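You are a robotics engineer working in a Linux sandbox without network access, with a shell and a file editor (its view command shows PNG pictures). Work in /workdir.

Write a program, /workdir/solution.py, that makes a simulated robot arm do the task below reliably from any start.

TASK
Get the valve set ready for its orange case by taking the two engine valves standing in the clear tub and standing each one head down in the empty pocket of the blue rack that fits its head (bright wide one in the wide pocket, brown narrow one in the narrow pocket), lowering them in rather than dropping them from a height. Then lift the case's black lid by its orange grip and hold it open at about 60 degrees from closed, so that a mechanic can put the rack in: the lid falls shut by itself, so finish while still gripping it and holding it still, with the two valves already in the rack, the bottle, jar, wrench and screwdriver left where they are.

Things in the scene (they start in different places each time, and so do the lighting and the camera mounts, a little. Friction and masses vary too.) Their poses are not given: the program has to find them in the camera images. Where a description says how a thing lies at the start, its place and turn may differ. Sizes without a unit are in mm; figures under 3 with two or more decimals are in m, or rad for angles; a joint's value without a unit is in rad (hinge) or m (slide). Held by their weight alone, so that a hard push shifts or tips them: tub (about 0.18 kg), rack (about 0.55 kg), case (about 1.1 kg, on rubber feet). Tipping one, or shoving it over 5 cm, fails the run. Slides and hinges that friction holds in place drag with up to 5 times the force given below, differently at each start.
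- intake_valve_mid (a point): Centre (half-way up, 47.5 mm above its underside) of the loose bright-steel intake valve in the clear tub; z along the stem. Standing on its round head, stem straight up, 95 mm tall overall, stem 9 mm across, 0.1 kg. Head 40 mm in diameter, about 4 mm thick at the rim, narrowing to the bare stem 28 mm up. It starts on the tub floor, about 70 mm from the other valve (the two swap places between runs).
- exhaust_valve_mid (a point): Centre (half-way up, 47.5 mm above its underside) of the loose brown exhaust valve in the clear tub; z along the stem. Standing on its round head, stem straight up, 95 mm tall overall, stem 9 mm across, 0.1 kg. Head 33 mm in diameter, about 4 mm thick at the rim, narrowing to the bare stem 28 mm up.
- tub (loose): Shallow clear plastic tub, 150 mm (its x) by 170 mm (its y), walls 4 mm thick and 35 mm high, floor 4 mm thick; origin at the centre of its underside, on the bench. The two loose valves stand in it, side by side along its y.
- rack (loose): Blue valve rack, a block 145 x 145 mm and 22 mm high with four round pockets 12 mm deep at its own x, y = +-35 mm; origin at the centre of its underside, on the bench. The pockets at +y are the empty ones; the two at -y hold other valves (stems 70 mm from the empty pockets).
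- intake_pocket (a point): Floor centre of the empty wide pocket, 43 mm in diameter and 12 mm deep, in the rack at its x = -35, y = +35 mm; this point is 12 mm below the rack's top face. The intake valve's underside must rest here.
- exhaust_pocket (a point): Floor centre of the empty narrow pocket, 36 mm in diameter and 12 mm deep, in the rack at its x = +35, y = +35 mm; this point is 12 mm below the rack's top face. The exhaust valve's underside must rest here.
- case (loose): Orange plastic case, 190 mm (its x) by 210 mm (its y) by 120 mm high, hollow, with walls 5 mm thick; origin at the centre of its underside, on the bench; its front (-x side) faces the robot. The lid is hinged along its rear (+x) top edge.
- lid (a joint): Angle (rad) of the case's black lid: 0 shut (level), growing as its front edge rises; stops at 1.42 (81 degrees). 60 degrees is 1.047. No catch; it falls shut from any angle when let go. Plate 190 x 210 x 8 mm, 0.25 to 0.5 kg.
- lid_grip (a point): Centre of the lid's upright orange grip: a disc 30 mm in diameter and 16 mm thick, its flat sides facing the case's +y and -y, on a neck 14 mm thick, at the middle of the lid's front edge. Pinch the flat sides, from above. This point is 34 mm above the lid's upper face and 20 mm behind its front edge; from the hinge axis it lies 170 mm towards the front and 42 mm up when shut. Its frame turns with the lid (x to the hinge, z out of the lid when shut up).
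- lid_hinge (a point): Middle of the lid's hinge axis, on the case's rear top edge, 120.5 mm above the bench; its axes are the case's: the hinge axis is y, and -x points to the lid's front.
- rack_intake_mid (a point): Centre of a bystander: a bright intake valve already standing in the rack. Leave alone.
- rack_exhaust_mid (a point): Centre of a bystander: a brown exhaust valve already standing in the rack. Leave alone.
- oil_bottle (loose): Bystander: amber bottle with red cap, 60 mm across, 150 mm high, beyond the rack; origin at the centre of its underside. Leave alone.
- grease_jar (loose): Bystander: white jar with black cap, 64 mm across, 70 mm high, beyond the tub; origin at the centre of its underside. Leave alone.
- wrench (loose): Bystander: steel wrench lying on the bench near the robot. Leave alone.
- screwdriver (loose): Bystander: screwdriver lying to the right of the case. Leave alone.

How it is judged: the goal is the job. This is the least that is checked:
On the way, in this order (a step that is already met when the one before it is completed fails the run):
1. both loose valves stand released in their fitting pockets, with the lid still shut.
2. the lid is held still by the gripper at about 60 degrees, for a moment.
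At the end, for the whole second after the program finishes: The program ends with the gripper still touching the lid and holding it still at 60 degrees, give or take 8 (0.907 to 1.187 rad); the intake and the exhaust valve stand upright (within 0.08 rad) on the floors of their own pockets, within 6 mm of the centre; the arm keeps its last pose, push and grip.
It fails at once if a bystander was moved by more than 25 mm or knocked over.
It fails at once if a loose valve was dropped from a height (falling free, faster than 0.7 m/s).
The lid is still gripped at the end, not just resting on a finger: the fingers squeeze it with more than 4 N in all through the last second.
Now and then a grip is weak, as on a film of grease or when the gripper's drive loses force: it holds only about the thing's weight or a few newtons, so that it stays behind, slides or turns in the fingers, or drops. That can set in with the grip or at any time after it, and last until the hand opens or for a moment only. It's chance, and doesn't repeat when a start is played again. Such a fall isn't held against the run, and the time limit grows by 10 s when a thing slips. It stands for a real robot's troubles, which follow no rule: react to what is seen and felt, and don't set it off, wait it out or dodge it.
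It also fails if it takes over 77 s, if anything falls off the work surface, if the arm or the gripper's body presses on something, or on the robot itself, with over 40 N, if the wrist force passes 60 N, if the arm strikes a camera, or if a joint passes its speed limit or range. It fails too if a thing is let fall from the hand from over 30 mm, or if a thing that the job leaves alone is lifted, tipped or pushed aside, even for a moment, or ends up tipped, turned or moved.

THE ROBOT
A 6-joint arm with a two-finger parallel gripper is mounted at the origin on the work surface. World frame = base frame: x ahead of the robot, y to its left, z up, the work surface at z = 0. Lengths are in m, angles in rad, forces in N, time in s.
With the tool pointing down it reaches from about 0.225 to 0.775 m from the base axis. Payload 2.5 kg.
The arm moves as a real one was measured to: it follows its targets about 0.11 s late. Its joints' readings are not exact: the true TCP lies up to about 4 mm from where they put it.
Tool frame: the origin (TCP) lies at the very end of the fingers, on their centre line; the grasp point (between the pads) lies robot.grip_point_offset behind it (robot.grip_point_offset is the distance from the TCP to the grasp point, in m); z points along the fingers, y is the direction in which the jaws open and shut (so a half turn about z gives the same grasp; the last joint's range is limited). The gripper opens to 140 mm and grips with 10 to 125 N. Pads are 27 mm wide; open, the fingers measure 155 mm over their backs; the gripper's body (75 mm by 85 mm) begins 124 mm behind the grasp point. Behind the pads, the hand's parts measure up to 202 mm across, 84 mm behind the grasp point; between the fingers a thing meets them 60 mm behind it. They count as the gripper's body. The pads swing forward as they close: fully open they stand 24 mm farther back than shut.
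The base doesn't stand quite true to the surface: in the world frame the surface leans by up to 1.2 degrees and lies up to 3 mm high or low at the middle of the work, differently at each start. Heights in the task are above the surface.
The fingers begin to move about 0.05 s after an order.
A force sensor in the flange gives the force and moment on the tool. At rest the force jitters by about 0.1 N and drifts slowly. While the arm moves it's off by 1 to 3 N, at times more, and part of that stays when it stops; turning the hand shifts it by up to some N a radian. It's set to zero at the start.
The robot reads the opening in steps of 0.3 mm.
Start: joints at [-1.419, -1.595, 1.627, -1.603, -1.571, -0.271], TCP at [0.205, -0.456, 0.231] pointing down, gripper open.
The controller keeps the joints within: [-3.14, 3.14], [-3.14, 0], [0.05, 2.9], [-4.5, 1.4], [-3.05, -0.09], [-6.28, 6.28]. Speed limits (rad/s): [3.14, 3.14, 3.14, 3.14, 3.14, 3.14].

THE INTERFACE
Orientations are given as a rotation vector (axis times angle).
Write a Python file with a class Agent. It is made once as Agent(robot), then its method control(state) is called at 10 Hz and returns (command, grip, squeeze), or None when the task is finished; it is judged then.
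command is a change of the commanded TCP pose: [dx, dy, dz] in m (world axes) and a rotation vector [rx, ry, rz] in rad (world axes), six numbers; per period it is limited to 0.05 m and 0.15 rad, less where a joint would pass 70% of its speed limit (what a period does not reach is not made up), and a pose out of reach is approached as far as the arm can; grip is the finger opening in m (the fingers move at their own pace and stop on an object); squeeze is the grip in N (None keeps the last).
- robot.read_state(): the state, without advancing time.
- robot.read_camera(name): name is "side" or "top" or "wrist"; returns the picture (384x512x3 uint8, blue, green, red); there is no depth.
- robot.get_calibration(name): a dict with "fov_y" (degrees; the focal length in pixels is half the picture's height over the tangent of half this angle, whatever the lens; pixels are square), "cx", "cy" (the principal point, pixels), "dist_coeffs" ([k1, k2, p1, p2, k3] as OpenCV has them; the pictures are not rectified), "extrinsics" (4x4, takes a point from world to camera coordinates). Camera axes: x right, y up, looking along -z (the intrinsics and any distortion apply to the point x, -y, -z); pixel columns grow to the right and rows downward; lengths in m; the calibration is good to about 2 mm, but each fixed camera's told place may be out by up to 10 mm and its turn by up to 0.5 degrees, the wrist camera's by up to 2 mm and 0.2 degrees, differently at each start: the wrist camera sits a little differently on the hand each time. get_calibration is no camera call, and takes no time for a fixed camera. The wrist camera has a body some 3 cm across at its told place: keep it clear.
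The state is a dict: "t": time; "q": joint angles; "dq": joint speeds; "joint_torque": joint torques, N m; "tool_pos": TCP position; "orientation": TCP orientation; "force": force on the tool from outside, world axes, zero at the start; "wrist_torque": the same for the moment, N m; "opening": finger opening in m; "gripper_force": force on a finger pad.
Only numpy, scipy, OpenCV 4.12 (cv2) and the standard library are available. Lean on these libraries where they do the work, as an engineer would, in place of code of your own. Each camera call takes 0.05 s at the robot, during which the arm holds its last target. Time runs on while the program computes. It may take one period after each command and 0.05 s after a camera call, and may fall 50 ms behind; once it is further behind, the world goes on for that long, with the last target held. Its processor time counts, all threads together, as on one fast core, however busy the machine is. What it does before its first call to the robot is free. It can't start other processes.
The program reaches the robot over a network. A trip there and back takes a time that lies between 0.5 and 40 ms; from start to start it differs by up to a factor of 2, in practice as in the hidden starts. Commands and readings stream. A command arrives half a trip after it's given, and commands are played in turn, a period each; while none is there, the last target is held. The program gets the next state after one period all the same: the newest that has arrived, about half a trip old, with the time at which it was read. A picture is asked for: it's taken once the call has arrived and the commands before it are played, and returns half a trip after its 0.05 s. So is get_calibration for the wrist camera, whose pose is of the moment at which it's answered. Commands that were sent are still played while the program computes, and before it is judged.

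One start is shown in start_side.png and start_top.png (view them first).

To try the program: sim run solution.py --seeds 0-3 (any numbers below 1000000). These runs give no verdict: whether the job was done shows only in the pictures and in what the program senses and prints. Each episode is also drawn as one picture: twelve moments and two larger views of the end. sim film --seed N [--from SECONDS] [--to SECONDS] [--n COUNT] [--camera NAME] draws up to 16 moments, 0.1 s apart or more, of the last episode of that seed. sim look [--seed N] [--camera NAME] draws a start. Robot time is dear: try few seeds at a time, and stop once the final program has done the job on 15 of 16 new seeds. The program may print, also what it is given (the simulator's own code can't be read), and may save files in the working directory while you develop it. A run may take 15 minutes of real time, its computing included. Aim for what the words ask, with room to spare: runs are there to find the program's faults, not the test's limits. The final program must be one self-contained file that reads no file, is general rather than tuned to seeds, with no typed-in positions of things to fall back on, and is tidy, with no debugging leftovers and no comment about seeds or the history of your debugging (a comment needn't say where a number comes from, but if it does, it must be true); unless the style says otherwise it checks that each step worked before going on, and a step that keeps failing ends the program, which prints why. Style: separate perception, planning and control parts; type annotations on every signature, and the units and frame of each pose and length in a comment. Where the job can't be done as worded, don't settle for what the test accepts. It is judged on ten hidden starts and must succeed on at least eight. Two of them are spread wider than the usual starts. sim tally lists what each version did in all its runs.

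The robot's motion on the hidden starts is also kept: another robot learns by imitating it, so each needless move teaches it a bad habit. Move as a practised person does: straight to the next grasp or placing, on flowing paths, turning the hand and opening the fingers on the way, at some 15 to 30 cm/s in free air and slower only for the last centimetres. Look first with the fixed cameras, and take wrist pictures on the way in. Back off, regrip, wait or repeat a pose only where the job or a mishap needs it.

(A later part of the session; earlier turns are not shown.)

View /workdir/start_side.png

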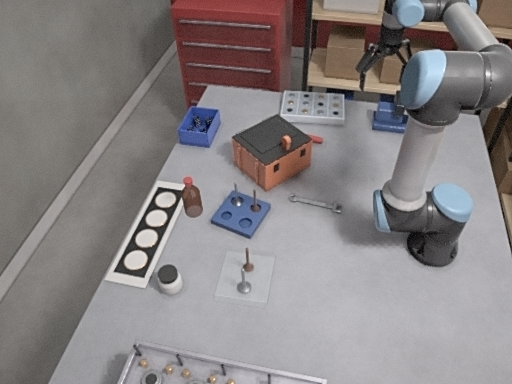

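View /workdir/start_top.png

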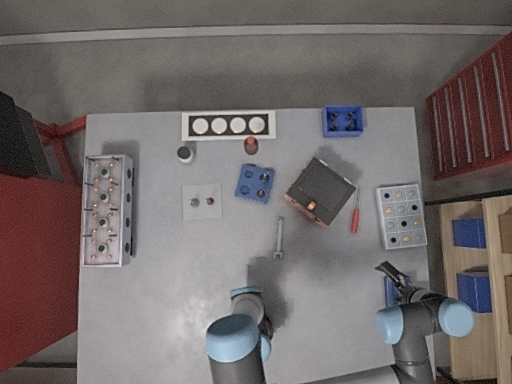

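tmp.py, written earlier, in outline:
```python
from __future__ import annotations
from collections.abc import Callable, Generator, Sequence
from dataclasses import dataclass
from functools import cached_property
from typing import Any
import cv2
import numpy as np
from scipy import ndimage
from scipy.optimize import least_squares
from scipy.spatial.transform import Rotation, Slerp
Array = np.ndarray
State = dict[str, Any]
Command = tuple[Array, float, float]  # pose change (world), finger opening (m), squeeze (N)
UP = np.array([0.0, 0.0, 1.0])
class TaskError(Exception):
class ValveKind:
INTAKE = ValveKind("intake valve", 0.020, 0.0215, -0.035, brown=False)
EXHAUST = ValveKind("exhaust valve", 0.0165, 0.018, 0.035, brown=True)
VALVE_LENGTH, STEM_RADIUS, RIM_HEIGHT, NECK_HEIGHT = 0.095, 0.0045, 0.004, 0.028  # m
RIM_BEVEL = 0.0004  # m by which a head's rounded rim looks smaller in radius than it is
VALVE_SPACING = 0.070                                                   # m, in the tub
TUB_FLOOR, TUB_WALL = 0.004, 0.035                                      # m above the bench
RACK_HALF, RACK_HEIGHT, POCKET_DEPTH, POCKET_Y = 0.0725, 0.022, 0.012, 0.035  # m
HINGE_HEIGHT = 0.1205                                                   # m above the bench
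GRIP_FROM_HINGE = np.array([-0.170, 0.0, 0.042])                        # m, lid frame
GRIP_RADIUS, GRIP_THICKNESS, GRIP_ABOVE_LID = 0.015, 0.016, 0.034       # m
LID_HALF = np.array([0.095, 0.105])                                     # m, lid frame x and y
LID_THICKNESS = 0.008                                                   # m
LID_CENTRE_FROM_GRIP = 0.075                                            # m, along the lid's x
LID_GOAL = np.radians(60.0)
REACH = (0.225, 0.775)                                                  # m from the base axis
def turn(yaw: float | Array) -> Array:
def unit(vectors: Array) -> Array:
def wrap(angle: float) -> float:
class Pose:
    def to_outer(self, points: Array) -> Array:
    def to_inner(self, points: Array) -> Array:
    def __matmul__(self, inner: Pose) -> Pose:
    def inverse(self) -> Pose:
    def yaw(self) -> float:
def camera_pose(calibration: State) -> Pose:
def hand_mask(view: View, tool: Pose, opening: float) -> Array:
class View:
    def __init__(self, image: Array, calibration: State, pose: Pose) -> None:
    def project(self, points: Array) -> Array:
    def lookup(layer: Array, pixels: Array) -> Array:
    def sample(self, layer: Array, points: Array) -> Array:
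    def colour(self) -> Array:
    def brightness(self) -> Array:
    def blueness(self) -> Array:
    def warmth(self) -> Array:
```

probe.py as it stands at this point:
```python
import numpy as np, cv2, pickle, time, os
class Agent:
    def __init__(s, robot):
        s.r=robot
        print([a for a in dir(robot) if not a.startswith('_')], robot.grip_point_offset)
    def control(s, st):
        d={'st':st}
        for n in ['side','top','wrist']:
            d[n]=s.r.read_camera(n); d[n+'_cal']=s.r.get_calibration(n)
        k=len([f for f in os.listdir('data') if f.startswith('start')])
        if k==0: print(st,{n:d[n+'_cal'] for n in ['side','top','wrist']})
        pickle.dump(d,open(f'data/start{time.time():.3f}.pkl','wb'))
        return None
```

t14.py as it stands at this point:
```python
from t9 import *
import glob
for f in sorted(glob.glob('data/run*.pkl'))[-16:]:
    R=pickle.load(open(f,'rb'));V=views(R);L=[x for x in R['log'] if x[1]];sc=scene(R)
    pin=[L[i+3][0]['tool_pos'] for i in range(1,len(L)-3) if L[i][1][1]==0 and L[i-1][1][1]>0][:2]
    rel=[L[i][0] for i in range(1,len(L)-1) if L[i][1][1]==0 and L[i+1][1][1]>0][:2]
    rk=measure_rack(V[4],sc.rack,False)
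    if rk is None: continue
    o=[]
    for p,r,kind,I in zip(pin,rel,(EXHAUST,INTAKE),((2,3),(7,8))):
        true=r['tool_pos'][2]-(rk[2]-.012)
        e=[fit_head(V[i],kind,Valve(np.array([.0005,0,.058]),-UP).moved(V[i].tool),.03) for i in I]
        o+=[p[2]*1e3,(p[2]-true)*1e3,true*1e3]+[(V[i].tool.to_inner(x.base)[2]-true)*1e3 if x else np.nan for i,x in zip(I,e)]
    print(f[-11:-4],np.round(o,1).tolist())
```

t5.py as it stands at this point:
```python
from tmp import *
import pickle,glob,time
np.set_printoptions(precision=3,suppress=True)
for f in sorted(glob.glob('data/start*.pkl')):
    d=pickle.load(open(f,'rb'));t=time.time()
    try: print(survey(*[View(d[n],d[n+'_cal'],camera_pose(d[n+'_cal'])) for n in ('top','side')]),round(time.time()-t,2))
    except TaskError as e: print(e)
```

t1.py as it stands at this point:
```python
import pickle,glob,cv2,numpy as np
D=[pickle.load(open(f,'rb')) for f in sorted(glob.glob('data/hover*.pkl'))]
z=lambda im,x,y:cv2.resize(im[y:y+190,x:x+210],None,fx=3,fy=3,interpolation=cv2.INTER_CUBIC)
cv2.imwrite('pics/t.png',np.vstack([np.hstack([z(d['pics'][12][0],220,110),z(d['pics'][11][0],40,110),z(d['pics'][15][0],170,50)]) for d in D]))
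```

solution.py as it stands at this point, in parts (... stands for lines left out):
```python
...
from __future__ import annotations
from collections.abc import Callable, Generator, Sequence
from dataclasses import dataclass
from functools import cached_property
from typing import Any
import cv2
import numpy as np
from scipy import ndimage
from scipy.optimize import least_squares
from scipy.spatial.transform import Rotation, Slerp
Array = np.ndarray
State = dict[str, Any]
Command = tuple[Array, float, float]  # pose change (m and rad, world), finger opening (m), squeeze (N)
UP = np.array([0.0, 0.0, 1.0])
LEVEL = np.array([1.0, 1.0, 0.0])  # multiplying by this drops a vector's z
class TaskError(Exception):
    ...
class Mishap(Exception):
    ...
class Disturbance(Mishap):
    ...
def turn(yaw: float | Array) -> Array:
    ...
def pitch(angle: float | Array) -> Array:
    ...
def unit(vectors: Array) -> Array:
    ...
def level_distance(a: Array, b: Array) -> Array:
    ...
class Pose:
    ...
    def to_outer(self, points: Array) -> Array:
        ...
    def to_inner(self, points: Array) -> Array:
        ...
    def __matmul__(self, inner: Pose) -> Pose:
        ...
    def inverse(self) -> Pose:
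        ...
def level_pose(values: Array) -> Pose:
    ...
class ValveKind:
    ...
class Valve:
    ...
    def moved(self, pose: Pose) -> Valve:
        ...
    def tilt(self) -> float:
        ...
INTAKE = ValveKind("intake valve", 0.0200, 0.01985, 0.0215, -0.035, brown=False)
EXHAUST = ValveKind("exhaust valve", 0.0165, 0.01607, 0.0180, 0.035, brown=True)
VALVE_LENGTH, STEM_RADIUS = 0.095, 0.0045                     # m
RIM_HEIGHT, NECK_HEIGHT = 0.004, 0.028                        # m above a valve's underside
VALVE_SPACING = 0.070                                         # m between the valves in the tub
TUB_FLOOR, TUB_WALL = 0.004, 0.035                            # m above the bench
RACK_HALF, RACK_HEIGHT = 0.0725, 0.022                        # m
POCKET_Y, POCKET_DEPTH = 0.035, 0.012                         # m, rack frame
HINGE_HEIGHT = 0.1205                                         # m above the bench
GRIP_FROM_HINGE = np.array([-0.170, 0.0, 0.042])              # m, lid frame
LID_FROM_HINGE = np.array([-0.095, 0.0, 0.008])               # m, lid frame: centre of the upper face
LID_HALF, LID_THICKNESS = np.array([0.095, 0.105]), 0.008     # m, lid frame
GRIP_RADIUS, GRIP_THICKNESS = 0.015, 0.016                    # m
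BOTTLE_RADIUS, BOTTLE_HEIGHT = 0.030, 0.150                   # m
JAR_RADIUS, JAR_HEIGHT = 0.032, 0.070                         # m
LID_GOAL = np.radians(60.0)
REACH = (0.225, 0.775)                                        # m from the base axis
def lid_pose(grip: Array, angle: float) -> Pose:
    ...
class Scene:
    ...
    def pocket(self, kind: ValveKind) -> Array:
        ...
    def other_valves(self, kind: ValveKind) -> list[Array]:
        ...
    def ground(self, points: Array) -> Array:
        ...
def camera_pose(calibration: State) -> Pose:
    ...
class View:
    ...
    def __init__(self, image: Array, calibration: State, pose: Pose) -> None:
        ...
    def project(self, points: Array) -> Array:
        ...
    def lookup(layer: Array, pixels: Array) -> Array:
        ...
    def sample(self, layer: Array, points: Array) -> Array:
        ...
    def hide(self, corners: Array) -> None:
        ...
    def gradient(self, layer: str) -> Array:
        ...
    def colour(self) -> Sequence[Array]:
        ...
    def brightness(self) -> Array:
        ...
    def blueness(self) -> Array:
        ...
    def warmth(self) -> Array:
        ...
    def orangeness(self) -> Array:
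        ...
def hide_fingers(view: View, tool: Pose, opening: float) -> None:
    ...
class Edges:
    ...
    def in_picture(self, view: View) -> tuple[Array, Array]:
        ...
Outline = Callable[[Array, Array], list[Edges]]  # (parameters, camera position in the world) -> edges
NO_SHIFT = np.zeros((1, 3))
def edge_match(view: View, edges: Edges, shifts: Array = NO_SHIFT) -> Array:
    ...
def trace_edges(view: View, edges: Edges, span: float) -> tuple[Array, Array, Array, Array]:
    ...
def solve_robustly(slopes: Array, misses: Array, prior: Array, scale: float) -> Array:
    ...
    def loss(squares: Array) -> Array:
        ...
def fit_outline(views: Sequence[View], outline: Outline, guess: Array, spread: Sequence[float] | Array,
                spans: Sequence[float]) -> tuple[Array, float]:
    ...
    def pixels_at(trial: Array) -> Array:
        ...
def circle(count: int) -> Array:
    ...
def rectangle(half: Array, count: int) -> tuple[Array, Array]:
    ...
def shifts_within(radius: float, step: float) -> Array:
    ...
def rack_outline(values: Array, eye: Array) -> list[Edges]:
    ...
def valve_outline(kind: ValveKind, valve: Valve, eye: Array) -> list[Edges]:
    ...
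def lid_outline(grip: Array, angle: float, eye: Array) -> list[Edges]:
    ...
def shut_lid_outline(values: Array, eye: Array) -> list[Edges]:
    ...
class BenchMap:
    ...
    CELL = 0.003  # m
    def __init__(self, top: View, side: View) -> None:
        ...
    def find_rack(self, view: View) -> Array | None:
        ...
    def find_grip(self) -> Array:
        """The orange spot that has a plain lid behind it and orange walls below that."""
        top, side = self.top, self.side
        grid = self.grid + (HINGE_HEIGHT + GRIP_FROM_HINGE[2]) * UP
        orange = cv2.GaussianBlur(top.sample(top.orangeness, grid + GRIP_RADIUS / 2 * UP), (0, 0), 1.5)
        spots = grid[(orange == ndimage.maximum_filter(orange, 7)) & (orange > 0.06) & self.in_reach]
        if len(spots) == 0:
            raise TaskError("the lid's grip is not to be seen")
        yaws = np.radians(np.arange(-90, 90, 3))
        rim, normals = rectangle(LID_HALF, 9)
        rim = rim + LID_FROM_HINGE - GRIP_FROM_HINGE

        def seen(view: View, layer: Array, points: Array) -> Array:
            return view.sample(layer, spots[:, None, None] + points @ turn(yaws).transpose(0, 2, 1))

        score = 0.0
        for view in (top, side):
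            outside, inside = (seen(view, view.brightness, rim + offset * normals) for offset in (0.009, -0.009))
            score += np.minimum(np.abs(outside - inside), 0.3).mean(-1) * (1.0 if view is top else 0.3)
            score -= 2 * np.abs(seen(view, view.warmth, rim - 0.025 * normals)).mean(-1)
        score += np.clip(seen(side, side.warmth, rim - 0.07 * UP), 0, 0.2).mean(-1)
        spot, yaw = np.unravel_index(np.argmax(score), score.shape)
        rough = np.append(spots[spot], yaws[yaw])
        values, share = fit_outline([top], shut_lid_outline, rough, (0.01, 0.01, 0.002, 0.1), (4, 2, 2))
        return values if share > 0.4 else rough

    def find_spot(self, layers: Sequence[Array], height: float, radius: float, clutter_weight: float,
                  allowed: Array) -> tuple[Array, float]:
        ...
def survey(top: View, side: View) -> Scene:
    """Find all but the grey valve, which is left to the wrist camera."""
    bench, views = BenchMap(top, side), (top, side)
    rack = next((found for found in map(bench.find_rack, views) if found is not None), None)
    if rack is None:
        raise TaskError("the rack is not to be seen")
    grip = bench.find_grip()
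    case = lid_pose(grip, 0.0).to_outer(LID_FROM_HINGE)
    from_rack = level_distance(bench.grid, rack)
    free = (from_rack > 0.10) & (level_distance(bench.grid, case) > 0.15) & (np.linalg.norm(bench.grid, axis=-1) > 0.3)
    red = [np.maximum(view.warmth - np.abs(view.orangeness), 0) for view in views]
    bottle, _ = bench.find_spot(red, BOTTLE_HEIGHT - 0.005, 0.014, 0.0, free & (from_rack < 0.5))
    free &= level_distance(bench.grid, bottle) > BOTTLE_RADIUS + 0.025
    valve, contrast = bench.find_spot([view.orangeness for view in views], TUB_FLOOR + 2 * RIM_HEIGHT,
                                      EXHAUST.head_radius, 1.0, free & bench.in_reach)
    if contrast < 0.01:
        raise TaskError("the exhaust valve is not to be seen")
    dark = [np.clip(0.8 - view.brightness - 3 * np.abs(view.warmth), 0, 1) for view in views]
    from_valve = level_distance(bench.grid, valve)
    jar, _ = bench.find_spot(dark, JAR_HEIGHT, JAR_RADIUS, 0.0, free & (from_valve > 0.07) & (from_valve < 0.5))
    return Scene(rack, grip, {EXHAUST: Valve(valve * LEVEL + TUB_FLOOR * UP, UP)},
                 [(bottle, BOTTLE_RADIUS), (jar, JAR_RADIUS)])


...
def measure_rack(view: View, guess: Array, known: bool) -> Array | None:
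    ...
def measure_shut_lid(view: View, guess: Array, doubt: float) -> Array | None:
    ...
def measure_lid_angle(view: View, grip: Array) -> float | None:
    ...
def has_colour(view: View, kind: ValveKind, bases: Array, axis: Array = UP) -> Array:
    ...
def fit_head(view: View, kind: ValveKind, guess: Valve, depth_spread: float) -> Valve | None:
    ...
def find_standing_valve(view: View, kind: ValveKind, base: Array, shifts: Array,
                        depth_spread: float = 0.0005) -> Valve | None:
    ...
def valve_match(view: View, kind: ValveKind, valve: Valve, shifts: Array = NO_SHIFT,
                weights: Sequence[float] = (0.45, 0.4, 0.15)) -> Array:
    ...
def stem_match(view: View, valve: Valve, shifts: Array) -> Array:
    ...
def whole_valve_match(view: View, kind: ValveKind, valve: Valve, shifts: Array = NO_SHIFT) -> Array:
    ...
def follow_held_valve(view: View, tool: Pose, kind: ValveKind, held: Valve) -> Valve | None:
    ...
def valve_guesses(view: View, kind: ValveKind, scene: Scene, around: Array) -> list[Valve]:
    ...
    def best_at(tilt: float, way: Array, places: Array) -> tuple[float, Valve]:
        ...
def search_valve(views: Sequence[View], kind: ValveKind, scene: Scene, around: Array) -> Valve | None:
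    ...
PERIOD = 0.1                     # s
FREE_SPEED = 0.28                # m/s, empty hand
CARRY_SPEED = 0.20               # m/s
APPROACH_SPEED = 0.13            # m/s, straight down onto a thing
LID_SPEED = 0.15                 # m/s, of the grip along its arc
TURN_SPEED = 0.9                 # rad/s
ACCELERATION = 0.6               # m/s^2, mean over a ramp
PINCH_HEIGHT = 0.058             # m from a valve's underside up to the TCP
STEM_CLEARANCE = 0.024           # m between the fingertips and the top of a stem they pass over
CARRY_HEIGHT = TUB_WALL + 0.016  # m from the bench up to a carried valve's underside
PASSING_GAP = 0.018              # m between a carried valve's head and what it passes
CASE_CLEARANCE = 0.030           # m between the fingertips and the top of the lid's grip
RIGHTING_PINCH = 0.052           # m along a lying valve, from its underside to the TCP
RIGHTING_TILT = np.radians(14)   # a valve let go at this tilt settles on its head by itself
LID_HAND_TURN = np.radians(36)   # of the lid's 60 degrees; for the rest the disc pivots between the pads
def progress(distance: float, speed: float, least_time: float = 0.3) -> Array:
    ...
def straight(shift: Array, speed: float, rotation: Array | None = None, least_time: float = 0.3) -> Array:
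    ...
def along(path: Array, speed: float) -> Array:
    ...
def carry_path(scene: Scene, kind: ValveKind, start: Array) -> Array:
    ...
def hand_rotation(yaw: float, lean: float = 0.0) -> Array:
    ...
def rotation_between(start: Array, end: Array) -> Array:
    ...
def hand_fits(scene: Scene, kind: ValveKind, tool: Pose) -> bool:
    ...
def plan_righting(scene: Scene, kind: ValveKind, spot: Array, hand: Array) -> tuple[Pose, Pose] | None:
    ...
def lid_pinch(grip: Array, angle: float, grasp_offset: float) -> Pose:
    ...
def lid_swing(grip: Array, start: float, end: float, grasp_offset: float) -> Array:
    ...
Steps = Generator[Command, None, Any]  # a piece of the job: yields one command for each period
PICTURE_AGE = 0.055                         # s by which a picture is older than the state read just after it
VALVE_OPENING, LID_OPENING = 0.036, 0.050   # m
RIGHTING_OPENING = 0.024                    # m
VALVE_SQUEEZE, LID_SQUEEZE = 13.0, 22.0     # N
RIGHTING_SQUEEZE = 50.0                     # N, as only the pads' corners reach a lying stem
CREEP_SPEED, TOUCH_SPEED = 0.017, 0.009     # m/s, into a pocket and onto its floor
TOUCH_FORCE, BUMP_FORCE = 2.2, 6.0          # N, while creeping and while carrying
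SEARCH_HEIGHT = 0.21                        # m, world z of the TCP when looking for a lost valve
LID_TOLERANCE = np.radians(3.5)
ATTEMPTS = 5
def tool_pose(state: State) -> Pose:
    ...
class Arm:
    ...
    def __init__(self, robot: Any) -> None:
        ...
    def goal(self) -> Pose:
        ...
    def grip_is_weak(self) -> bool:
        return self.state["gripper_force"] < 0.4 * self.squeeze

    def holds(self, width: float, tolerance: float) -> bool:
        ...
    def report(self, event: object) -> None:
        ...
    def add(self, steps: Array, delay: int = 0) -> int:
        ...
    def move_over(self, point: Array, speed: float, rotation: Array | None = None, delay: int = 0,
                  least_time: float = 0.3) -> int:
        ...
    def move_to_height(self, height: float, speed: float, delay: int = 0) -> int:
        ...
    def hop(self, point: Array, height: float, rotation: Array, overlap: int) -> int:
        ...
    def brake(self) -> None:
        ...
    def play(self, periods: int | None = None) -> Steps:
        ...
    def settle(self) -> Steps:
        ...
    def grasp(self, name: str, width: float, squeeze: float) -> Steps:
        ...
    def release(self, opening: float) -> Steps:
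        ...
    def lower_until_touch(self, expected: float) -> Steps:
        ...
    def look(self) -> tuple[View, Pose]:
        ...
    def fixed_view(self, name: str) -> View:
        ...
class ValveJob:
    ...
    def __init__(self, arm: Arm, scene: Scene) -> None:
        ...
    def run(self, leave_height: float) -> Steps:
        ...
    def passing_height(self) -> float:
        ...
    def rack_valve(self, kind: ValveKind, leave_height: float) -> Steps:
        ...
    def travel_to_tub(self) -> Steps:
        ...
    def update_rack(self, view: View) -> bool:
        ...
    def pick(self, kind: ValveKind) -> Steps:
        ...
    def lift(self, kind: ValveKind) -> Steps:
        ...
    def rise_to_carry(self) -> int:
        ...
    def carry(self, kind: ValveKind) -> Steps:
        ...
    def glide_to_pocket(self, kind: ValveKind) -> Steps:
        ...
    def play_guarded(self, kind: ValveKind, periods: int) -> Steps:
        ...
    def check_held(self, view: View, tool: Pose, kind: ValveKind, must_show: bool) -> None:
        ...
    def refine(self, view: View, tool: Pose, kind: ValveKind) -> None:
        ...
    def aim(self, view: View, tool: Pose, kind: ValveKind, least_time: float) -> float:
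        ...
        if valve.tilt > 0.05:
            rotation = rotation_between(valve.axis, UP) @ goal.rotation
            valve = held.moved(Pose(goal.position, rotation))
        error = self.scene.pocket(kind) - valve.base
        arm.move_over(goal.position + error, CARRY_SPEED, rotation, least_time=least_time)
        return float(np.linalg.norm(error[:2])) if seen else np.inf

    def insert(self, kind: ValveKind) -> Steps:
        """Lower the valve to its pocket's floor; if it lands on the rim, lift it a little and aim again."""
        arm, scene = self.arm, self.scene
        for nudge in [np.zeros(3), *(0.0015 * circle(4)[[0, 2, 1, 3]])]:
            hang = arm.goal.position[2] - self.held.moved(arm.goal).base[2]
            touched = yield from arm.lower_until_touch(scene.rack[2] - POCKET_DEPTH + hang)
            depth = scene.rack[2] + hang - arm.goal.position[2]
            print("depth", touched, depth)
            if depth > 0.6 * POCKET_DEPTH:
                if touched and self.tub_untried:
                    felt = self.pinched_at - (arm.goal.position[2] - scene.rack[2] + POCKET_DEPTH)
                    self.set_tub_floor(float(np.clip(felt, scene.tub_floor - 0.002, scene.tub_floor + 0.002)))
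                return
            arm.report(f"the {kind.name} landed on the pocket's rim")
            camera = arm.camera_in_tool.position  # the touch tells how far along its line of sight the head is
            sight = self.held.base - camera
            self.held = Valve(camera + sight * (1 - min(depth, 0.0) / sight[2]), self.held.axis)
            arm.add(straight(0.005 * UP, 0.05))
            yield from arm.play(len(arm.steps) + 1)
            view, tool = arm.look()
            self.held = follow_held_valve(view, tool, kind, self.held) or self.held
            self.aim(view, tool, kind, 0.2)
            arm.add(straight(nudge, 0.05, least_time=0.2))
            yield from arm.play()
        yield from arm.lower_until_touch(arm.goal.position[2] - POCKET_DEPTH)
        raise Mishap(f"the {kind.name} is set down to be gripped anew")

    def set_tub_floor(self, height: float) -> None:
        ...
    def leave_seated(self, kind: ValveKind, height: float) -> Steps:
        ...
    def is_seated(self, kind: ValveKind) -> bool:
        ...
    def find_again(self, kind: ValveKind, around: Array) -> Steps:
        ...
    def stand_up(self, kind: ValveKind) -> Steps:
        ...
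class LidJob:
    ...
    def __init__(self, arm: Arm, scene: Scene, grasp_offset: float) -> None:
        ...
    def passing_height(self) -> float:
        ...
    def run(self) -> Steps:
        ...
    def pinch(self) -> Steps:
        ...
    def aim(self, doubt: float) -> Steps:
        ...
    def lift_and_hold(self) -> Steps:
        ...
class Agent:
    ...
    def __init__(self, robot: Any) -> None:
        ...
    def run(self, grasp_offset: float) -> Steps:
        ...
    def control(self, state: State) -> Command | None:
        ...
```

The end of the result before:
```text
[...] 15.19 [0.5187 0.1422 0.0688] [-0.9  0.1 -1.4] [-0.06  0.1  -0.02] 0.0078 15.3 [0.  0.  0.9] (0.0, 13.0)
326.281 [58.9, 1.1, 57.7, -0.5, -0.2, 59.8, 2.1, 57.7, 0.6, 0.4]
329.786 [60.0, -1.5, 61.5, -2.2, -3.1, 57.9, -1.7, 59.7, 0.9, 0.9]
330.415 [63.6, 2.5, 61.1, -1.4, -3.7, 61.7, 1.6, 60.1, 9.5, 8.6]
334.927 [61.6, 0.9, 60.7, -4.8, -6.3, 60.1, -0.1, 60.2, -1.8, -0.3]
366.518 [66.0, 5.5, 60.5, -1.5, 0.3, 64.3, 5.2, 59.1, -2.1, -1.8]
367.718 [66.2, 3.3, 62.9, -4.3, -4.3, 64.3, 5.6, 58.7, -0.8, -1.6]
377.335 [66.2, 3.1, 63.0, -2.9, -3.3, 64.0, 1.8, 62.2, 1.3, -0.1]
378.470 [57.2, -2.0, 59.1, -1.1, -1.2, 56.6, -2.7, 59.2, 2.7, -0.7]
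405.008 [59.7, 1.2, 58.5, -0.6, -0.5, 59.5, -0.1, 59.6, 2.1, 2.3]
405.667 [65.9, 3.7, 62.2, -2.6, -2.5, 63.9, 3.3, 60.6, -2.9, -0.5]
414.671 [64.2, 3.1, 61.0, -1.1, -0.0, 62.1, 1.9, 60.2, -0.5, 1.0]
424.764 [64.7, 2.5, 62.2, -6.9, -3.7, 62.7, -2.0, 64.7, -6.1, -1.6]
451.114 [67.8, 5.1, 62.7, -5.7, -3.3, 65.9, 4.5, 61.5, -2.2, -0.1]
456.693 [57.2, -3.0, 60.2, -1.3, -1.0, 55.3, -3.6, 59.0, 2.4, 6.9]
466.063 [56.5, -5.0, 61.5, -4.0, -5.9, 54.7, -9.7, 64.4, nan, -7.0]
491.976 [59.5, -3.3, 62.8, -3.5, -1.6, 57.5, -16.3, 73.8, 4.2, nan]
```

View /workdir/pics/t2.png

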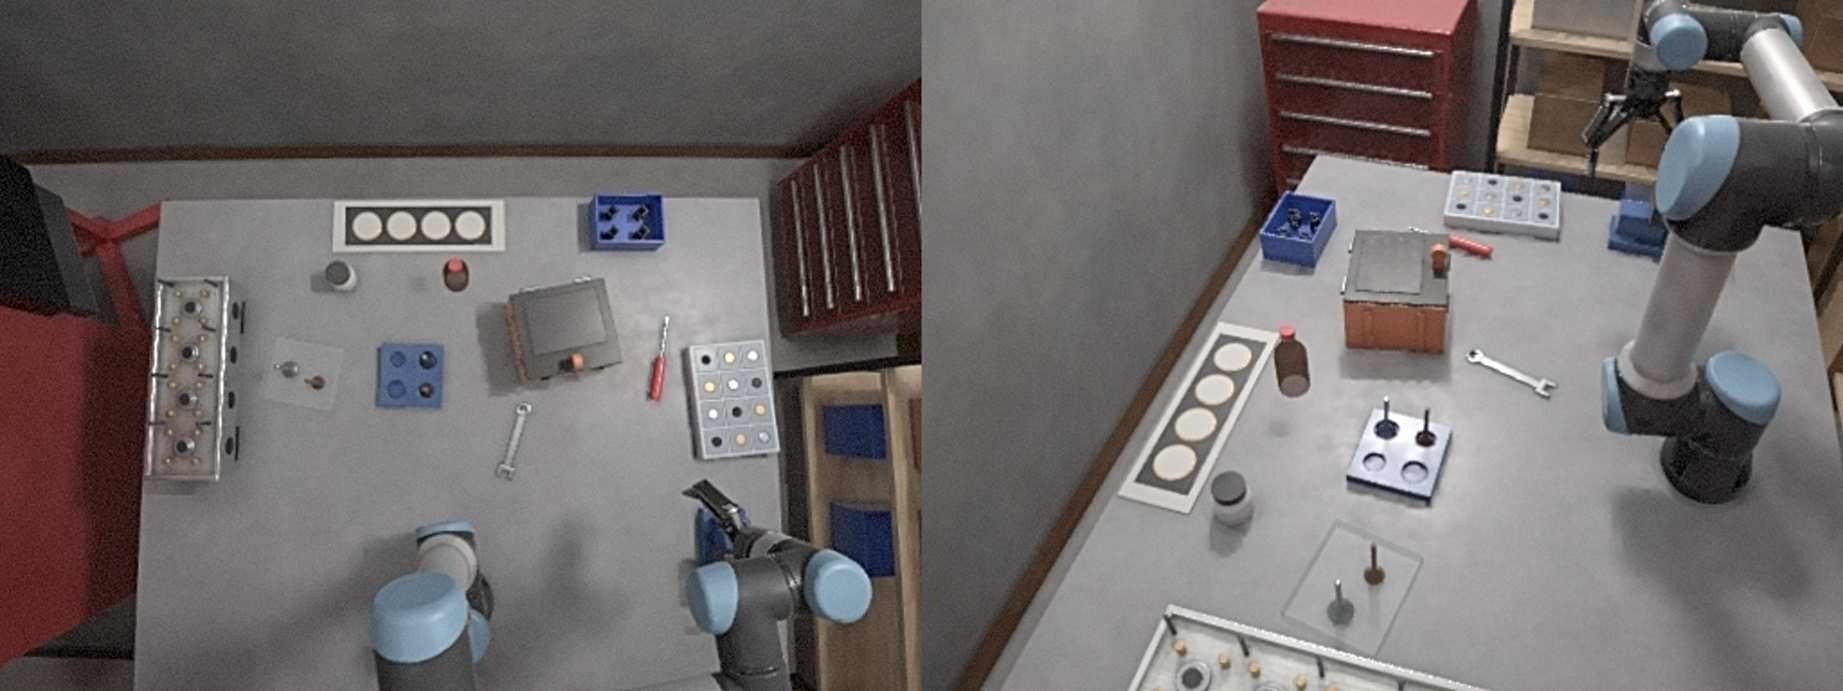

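```bash
cd /workdir; python3 - <<'E'
s=open('solution.py').read()
def rep(a,b):
    global s
    assert s.count(a)==1,(s.count(a),a)
    s=s.replace(a,b)
def between(a,b,new):
    global s
    i=s.index(a);j=s.index(b,i); s=s[:i]+new+s[j:]
rep("0.01607","0.01624")
rep("0.4 * self.squeeze","0.6 * self.squeeze")
rep('''        score += np.clip(seen(side, side.warmth, rim - 0.07 * UP), 0, 0.2).mean(-1)
''','''        for depth in (0.035, 0.065, 0.095):
            score += 1.5 * np.clip(seen(side, side.orangeness, rim - 0.01 * normals - depth * UP), 0, 0.15).mean(-1)
        score += 2 * np.minimum(top.sample(top.orangeness, spots + GRIP_RADIUS / 2 * UP), 0.2)[:, None]
''')
between("    def insert(self","            arm.report(f\"the {kind.name} landed",'''    def insert(self, kind: ValveKind) -> Steps:
        """Lower the valve to its pocket's floor; if it lands on the rim, lift it a little and aim again.

        A valve that has slid out a little touches the floor early, so only a touch at the rim's
        height counts as one on the rim. The picture taken after letting go has the last word.
        """
        arm, scene = self.arm, self.scene
        for nudge in [np.zeros(3), *(0.0015 * circle(3))]:
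            hang = arm.goal.position[2] - self.held.moved(arm.goal).base[2]
            touched = yield from arm.lower_until_touch(scene.rack[2] - POCKET_DEPTH + hang)
            depth = scene.rack[2] + hang - arm.goal.position[2]
            print("depth", touched, depth)
            if touched and self.tub_untried and abs(depth - POCKET_DEPTH) < 0.004:
                felt = self.pinched_at - (arm.goal.position[2] - scene.rack[2] + POCKET_DEPTH)
                self.set_tub_floor((felt + scene.tub_floor) / 2)
            if depth > 0.0045:
                return
''')
rep('''        A valve that has slid out a little touches the floor early, so only a touch at the rim's
        height counts as one on the rim. The picture taken after letting go has the last word.
''','''        A valve that has slid out a little touches the floor early, and can't be told by touch from one
        on the rim. It is let go after the last try, and the picture taken then has the last word.
''')
rep('''        yield from arm.lower_until_touch(arm.goal.position[2] - POCKET_DEPTH)
        raise Mishap(f"the {kind.name} is set down to be gripped anew")
''','''        yield from arm.lower_until_touch(arm.goal.position[2] - POCKET_DEPTH)
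''')
rep("for nudge in [np.zeros(3), *(0.0015 * circle(3))]:","for nudge in np.outer([0.0, 0.0012, -0.0012], self.upright[:, 0]):  # sight is least sure along the pads")
open('solution.py','w').write(s)
t=s.replace("        rough = np.append(spots[spot], yaws[yaw])\n","        rough = np.append(spots[spot], yaws[yaw])\n        o=(level_distance(spots,spots[spot])[:,None]>.03)|(abs(yaws-yaws[yaw])>.3);self.m=(score.max(),np.where(o,score,-1).max());DBG.append(self.m)\n").replace("    if contrast < 0.01:","    DBG.append(contrast)\n    if contrast < 0.01:")+"\nDBG=[]\n"
open('tmp.py','w').write(t)
E
cat > t15.py <<'E'
from tmp import *
import tmp,pickle,glob
np.set_printoptions(precision=3,suppress=True)
seen=set();ims=[]
S=[{n:(im,c) for n,im,c in pickle.load(open(f,'rb'))['fixed'][:2]} for f in sorted(glob.glob('data/run*.pkl'))]+[{n:(d[n],d[n+'_cal']) for n in ('top','side')} for d in (pickle.load(open(f,'rb')) for f in sorted(glob.glob('data/start*.pkl')))]
for d in S:
    k=d['top'][1]['extrinsics'].tobytes()
    if k in seen: continue
    seen.add(k);V=[View(*d[n],camera_pose(d[n][1])) for n in ('top','side')];tmp.DBG.clear()
    try: sc=survey(*V)
    except TaskError as e: print(e);continue
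    sr=BenchMap(*V).find_rack(V[1])
    print(len(ims),np.hstack(tmp.DBG),sc.grip,None if sr is None else sr-sc.rack)
    im=V[0].image.copy()
    for p,c in [(sc.pocket(INTAKE),(0,255,255)),(sc.grip[:3],(0,255,0)),(lid_pose(sc.grip,0).position,(0,255,0)),(sc.valves[EXHAUST].base,(255,0,255)),(sc.bystanders[0][0],(255,255,0)),(sc.bystanders[1][0],(0,0,255))]:
        cv2.circle(im,tuple(np.round(V[0].project(p)).astype(int)),6,c,1)
    ims.append(im[100:270,120:390])
ims=ims[-77:]
while len(ims)%7: ims.append(ims[0]*0)
cv2.imwrite('pics/t.png',np.vstack([np.hstack(ims[i:i+7]) for i in range(0,len(ims),7)]))
E
sim run probe.py --seeds 200-229 | grep -c ran; python3 t15.py
```

View /workdir/pics/t.png

```text
30
0 [0.861 0.622 0.062] [ 0.422 -0.236  0.163  0.001] [-0.016  0.018 -0.001  0.012]
1 [0.798 0.647 0.071] [ 0.541 -0.129  0.162 -0.007] [ 0.001  0.015 -0.001  0.002]
2 [0.85  0.704 0.062] [ 0.487 -0.274  0.162 -0.22 ] [ 0.002 -0.007  0.001  0.001]
3 [0.859 0.6   0.063] [ 0.486 -0.222  0.161 -0.089] [0.001 0.014 0.001 0.006]
4 [0.844 0.614 0.046] [ 0.52  -0.279  0.163 -0.21 ] [ 0.004  0.01   0.001 -0.003]
5 [0.669 0.486 0.058] [ 0.472 -0.143  0.163 -0.23 ] [0.003 0.004 0.001 0.017]
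6 [0.987 0.699 0.057] [ 0.443 -0.231  0.162 -0.735] [ 0.001  0.02   0.001 -0.   ]
7 [0.873 0.64  0.059] [ 0.443 -0.246  0.162 -0.209] [0.003 0.012 0.001 0.004]
8 [0.778 0.586 0.047] [ 0.402 -0.227  0.162  0.012] [-0.006 -0.003  0.     0.003]
9 [0.839 0.664 0.054] [ 0.469 -0.32   0.163 -0.239] [-0.013  0.025  0.     0.005]
10 [0.594 0.432 0.028] [ 0.414 -0.204  0.162  0.358] [0.021 0.002 0.    0.009]
11 [0.764 0.55  0.038] [ 0.501 -0.204  0.162  0.042] [-0.004  0.018  0.001  0.008]
12 [0.845 0.626 0.078] [ 0.512 -0.144  0.162  0.321] None
13 [0.76  0.642 0.062] [ 0.444 -0.253  0.163 -0.186] [ 0.01  -0.004  0.001  0.006]
14 [0.82  0.614 0.029] [ 0.494 -0.275  0.163  0.203] [-0.016  0.007 -0.    -0.   ]
15 [0.773 0.65  0.047] [ 0.465 -0.269  0.163  0.134] None
16 [0.684 0.506 0.043] [ 0.481 -0.279  0.162 -0.384] None
17 [0.806 0.636 0.057] [ 0.492 -0.226  0.163 -0.086] [0.011 0.008 0.    0.001]
18 [0.773 0.544 0.064] [ 0.476 -0.209  0.162  0.145] [-0.004  0.014  0.001 -0.002]
19 [0.751 0.578 0.062] [ 0.468 -0.173  0.164 -0.143] [0.015 0.005 0.    0.   ]
20 [0.799 0.621 0.066] [ 0.496 -0.155  0.162  0.373] [ 0.013 -0.014  0.001  0.002]
21 [0.973 0.676 0.06 ] [ 0.511 -0.327  0.163  0.438] [-0.002  0.018 -0.     0.01 ]
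22 [0.757 0.643 0.07 ] [ 0.389 -0.311  0.163  0.034] [-0.003  0.011  0.     1.588]
23 [0.912 0.773 0.034] [ 0.43  -0.286  0.164 -0.624] [-0.018  0.005 -0.    -0.003]
24 [0.596 0.41  0.052] [ 0.508 -0.279  0.163  0.133] [0.003 0.008 0.001 0.   ]
25 [0.71  0.543 0.051] [ 0.42  -0.246  0.162  0.295] [0.014 0.007 0.001 0.016]
26 [0.946 0.778 0.073] [ 0.456 -0.309  0.163  0.621] [-0.017  0.011  0.    -0.003]
27 [0.771 0.566 0.069] [ 0.56  -0.161  0.163  0.59 ] [ 0.002  0.001  0.001 -0.009]
28 [0.813 0.64  0.064] [ 0.449 -0.343  0.163  0.395] [ 0.003 -0.     0.001  0.001]
29 [0.947 0.734 0.069] [ 0.456 -0.234  0.161 -0.33 ] [-0.008 -0.002  0.002  0.   ]
30 [0.486 0.4   0.031] [ 0.5   -0.192  0.163 -0.004] None
31 [0.834 0.622 0.035] [ 0.483 -0.267  0.162 -0.259] [0.002 0.031 0.    0.013]
32 [0.855 0.662 0.068] [ 0.477 -0.241  0.162  0.502] [-0.001  0.002  0.002 -0.002]
33 [0.863 0.638 0.049] [ 0.489 -0.299  0.162  0.063] [0.003 0.014 0.    0.005]
34 [0.721 0.607 0.066] [ 0.543 -0.111  0.163 -0.272] [-0.018 -0.015  0.     0.002]
35 [0.837 0.663 0.072] [ 0.499 -0.19   0.163 -0.199] [0.002 0.023 0.001 0.01 ]
36 [0.845 0.694 0.05 ] [ 0.394 -0.321  0.164  0.241] [-0.003  0.031  0.    -0.006]
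37 [0.848 0.731 0.066] [ 0.5   -0.268  0.163 -0.195] [ 0.008  0.016  0.    -0.   ]
38 [0.941 0.744 0.07 ] [ 0.471 -0.287  0.163 -0.54 ] [ 0.012  0.015  0.001 -0.002]
39 [0.686 0.664 0.069] [ 0.505 -0.233  0.162 -0.154] None
40 [0.72  0.536 0.042] [ 0.511 -0.294  0.163  0.271] [-0.    -0.001  0.     0.01 ]
41 [0.787 0.634 0.064] [ 0.455 -0.251  0.163 -0.65 ] [ 0.004  0.026 -0.     0.001]
42 [0.737 0.61  0.066] [ 0.465 -0.178  0.163 -0.083] [-0.003 -0.013  0.001 -0.011]
43 [0.823 0.726 0.024] [ 0.42  -0.286  0.163 -0.549] [ 0.008 -0.004  0.     0.004]
44 [0.891 0.705 0.065] [ 0.433 -0.201  0.163 -0.762] [-0.004 -0.018  0.001  0.005]
45 [0.862 0.652 0.033] [ 0.476 -0.213  0.162 -0.284] [0.005 0.008 0.001 0.002]
46 [0.832 0.595 0.066] [ 0.462 -0.308  0.163 -0.154] [-0.004  0.026  0.001  0.001]
47 [0.751 0.536 0.064] [ 0.481 -0.128  0.163  0.221] [0.003 0.026 0.001 0.003]
48 [0.758 0.568 0.068] [ 0.57  -0.225  0.162  0.241] [0.    0.01  0.001 1.566]
49 [0.574 0.446 0.047] [ 0.468 -0.222  0.162 -0.303] [-0.002  0.003  0.001 -0.002]
50 [0.841 0.691 0.063] [ 0.446 -0.315  0.162 -0.086] [-0.013  0.014  0.    -0.006]
51 [0.806 0.603 0.067] [ 0.456 -0.165  0.163 -0.373] [0.014 0.012 0.    0.011]
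52 [0.799 0.568 0.073] [ 0.502 -0.274  0.162  0.366] [ 0.01   0.009  0.    -0.001]
53 [0.749 0.501 0.046] [ 0.511 -0.261  0.163  0.261] [-0.002  0.007  0.001  0.004]
54 [0.799 0.611 0.033] [ 0.493 -0.308  0.163  0.278] [0.002 0.02  0.001 0.003]
55 [0.864 0.669 0.067] [ 0.419 -0.345  0.162  0.208] [-0.001  0.008  0.     0.003]
56 [0.871 0.616 0.027] [ 0.393 -0.317  0.163 -0.13 ] [-0.006  0.019 -0.     0.   ]
57 [0.711 0.521 0.044] [ 0.489 -0.118  0.163  0.034] [-0.004 -0.013  0.001 -0.006]
58 [0.617 0.458 0.034] [ 0.466 -0.285  0.163  0.172] None
59 [0.632 0.499 0.054] [ 0.456 -0.198  0.162 -0.292] [0.011 0.014 0.    0.01 ]
60 [0.828 0.62  0.056] [ 0.424 -0.254  0.163  0.378] [-0.001 -0.003  0.     0.002]
61 [0.604 0.525 0.072] [ 0.421 -0.095  0.162 -0.07 ] [-0.004 -0.01   0.001 -0.009]
62 [0.859 0.681 0.054] [ 0.495 -0.293  0.164  0.229] [-0.013  0.026  0.     0.007]
63 [0.694 0.533 0.052] [ 0.399 -0.222  0.162 -0.137] [0.001 0.002 0.001 0.011]
64 [0.825 0.626 0.057] [ 0.433 -0.335  0.163  0.226] None
65 [0.833 0.536 0.028] [ 0.44  -0.21   0.163 -0.586] [0.009 0.013 0.001 0.009]
66 [0.851 0.536 0.036] [ 0.476 -0.119  0.162  0.398] [ 0.003  0.008  0.001 -0.01 ]
67 [0.769 0.509 0.066] [ 0.459 -0.155  0.163  0.256] [-0.002  0.008 -0.001  0.006]
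68 [0.77  0.521 0.035] [ 0.458 -0.259  0.162 -0.131] [-0.012  0.005  0.001  0.002]
69 [0.726 0.587 0.055] [ 0.464 -0.302  0.163 -0.16 ] [-0.001  0.009  0.     0.012]
70 [0.681 0.559 0.041] [ 0.414 -0.288  0.163 -0.015] [-0.021  0.007  0.    -0.012]
71 [0.644 0.46  0.046] [ 0.409 -0.229  0.162 -0.092] [ 0.    -0.006  0.     0.   ]
72 [0.666 0.496 0.015] [ 0.457 -0.229  0.163  0.058] None
73 [0.734 0.557 0.049] [ 0.422 -0.343  0.163  0.386] [-0.002  0.005  0.     0.002]
```

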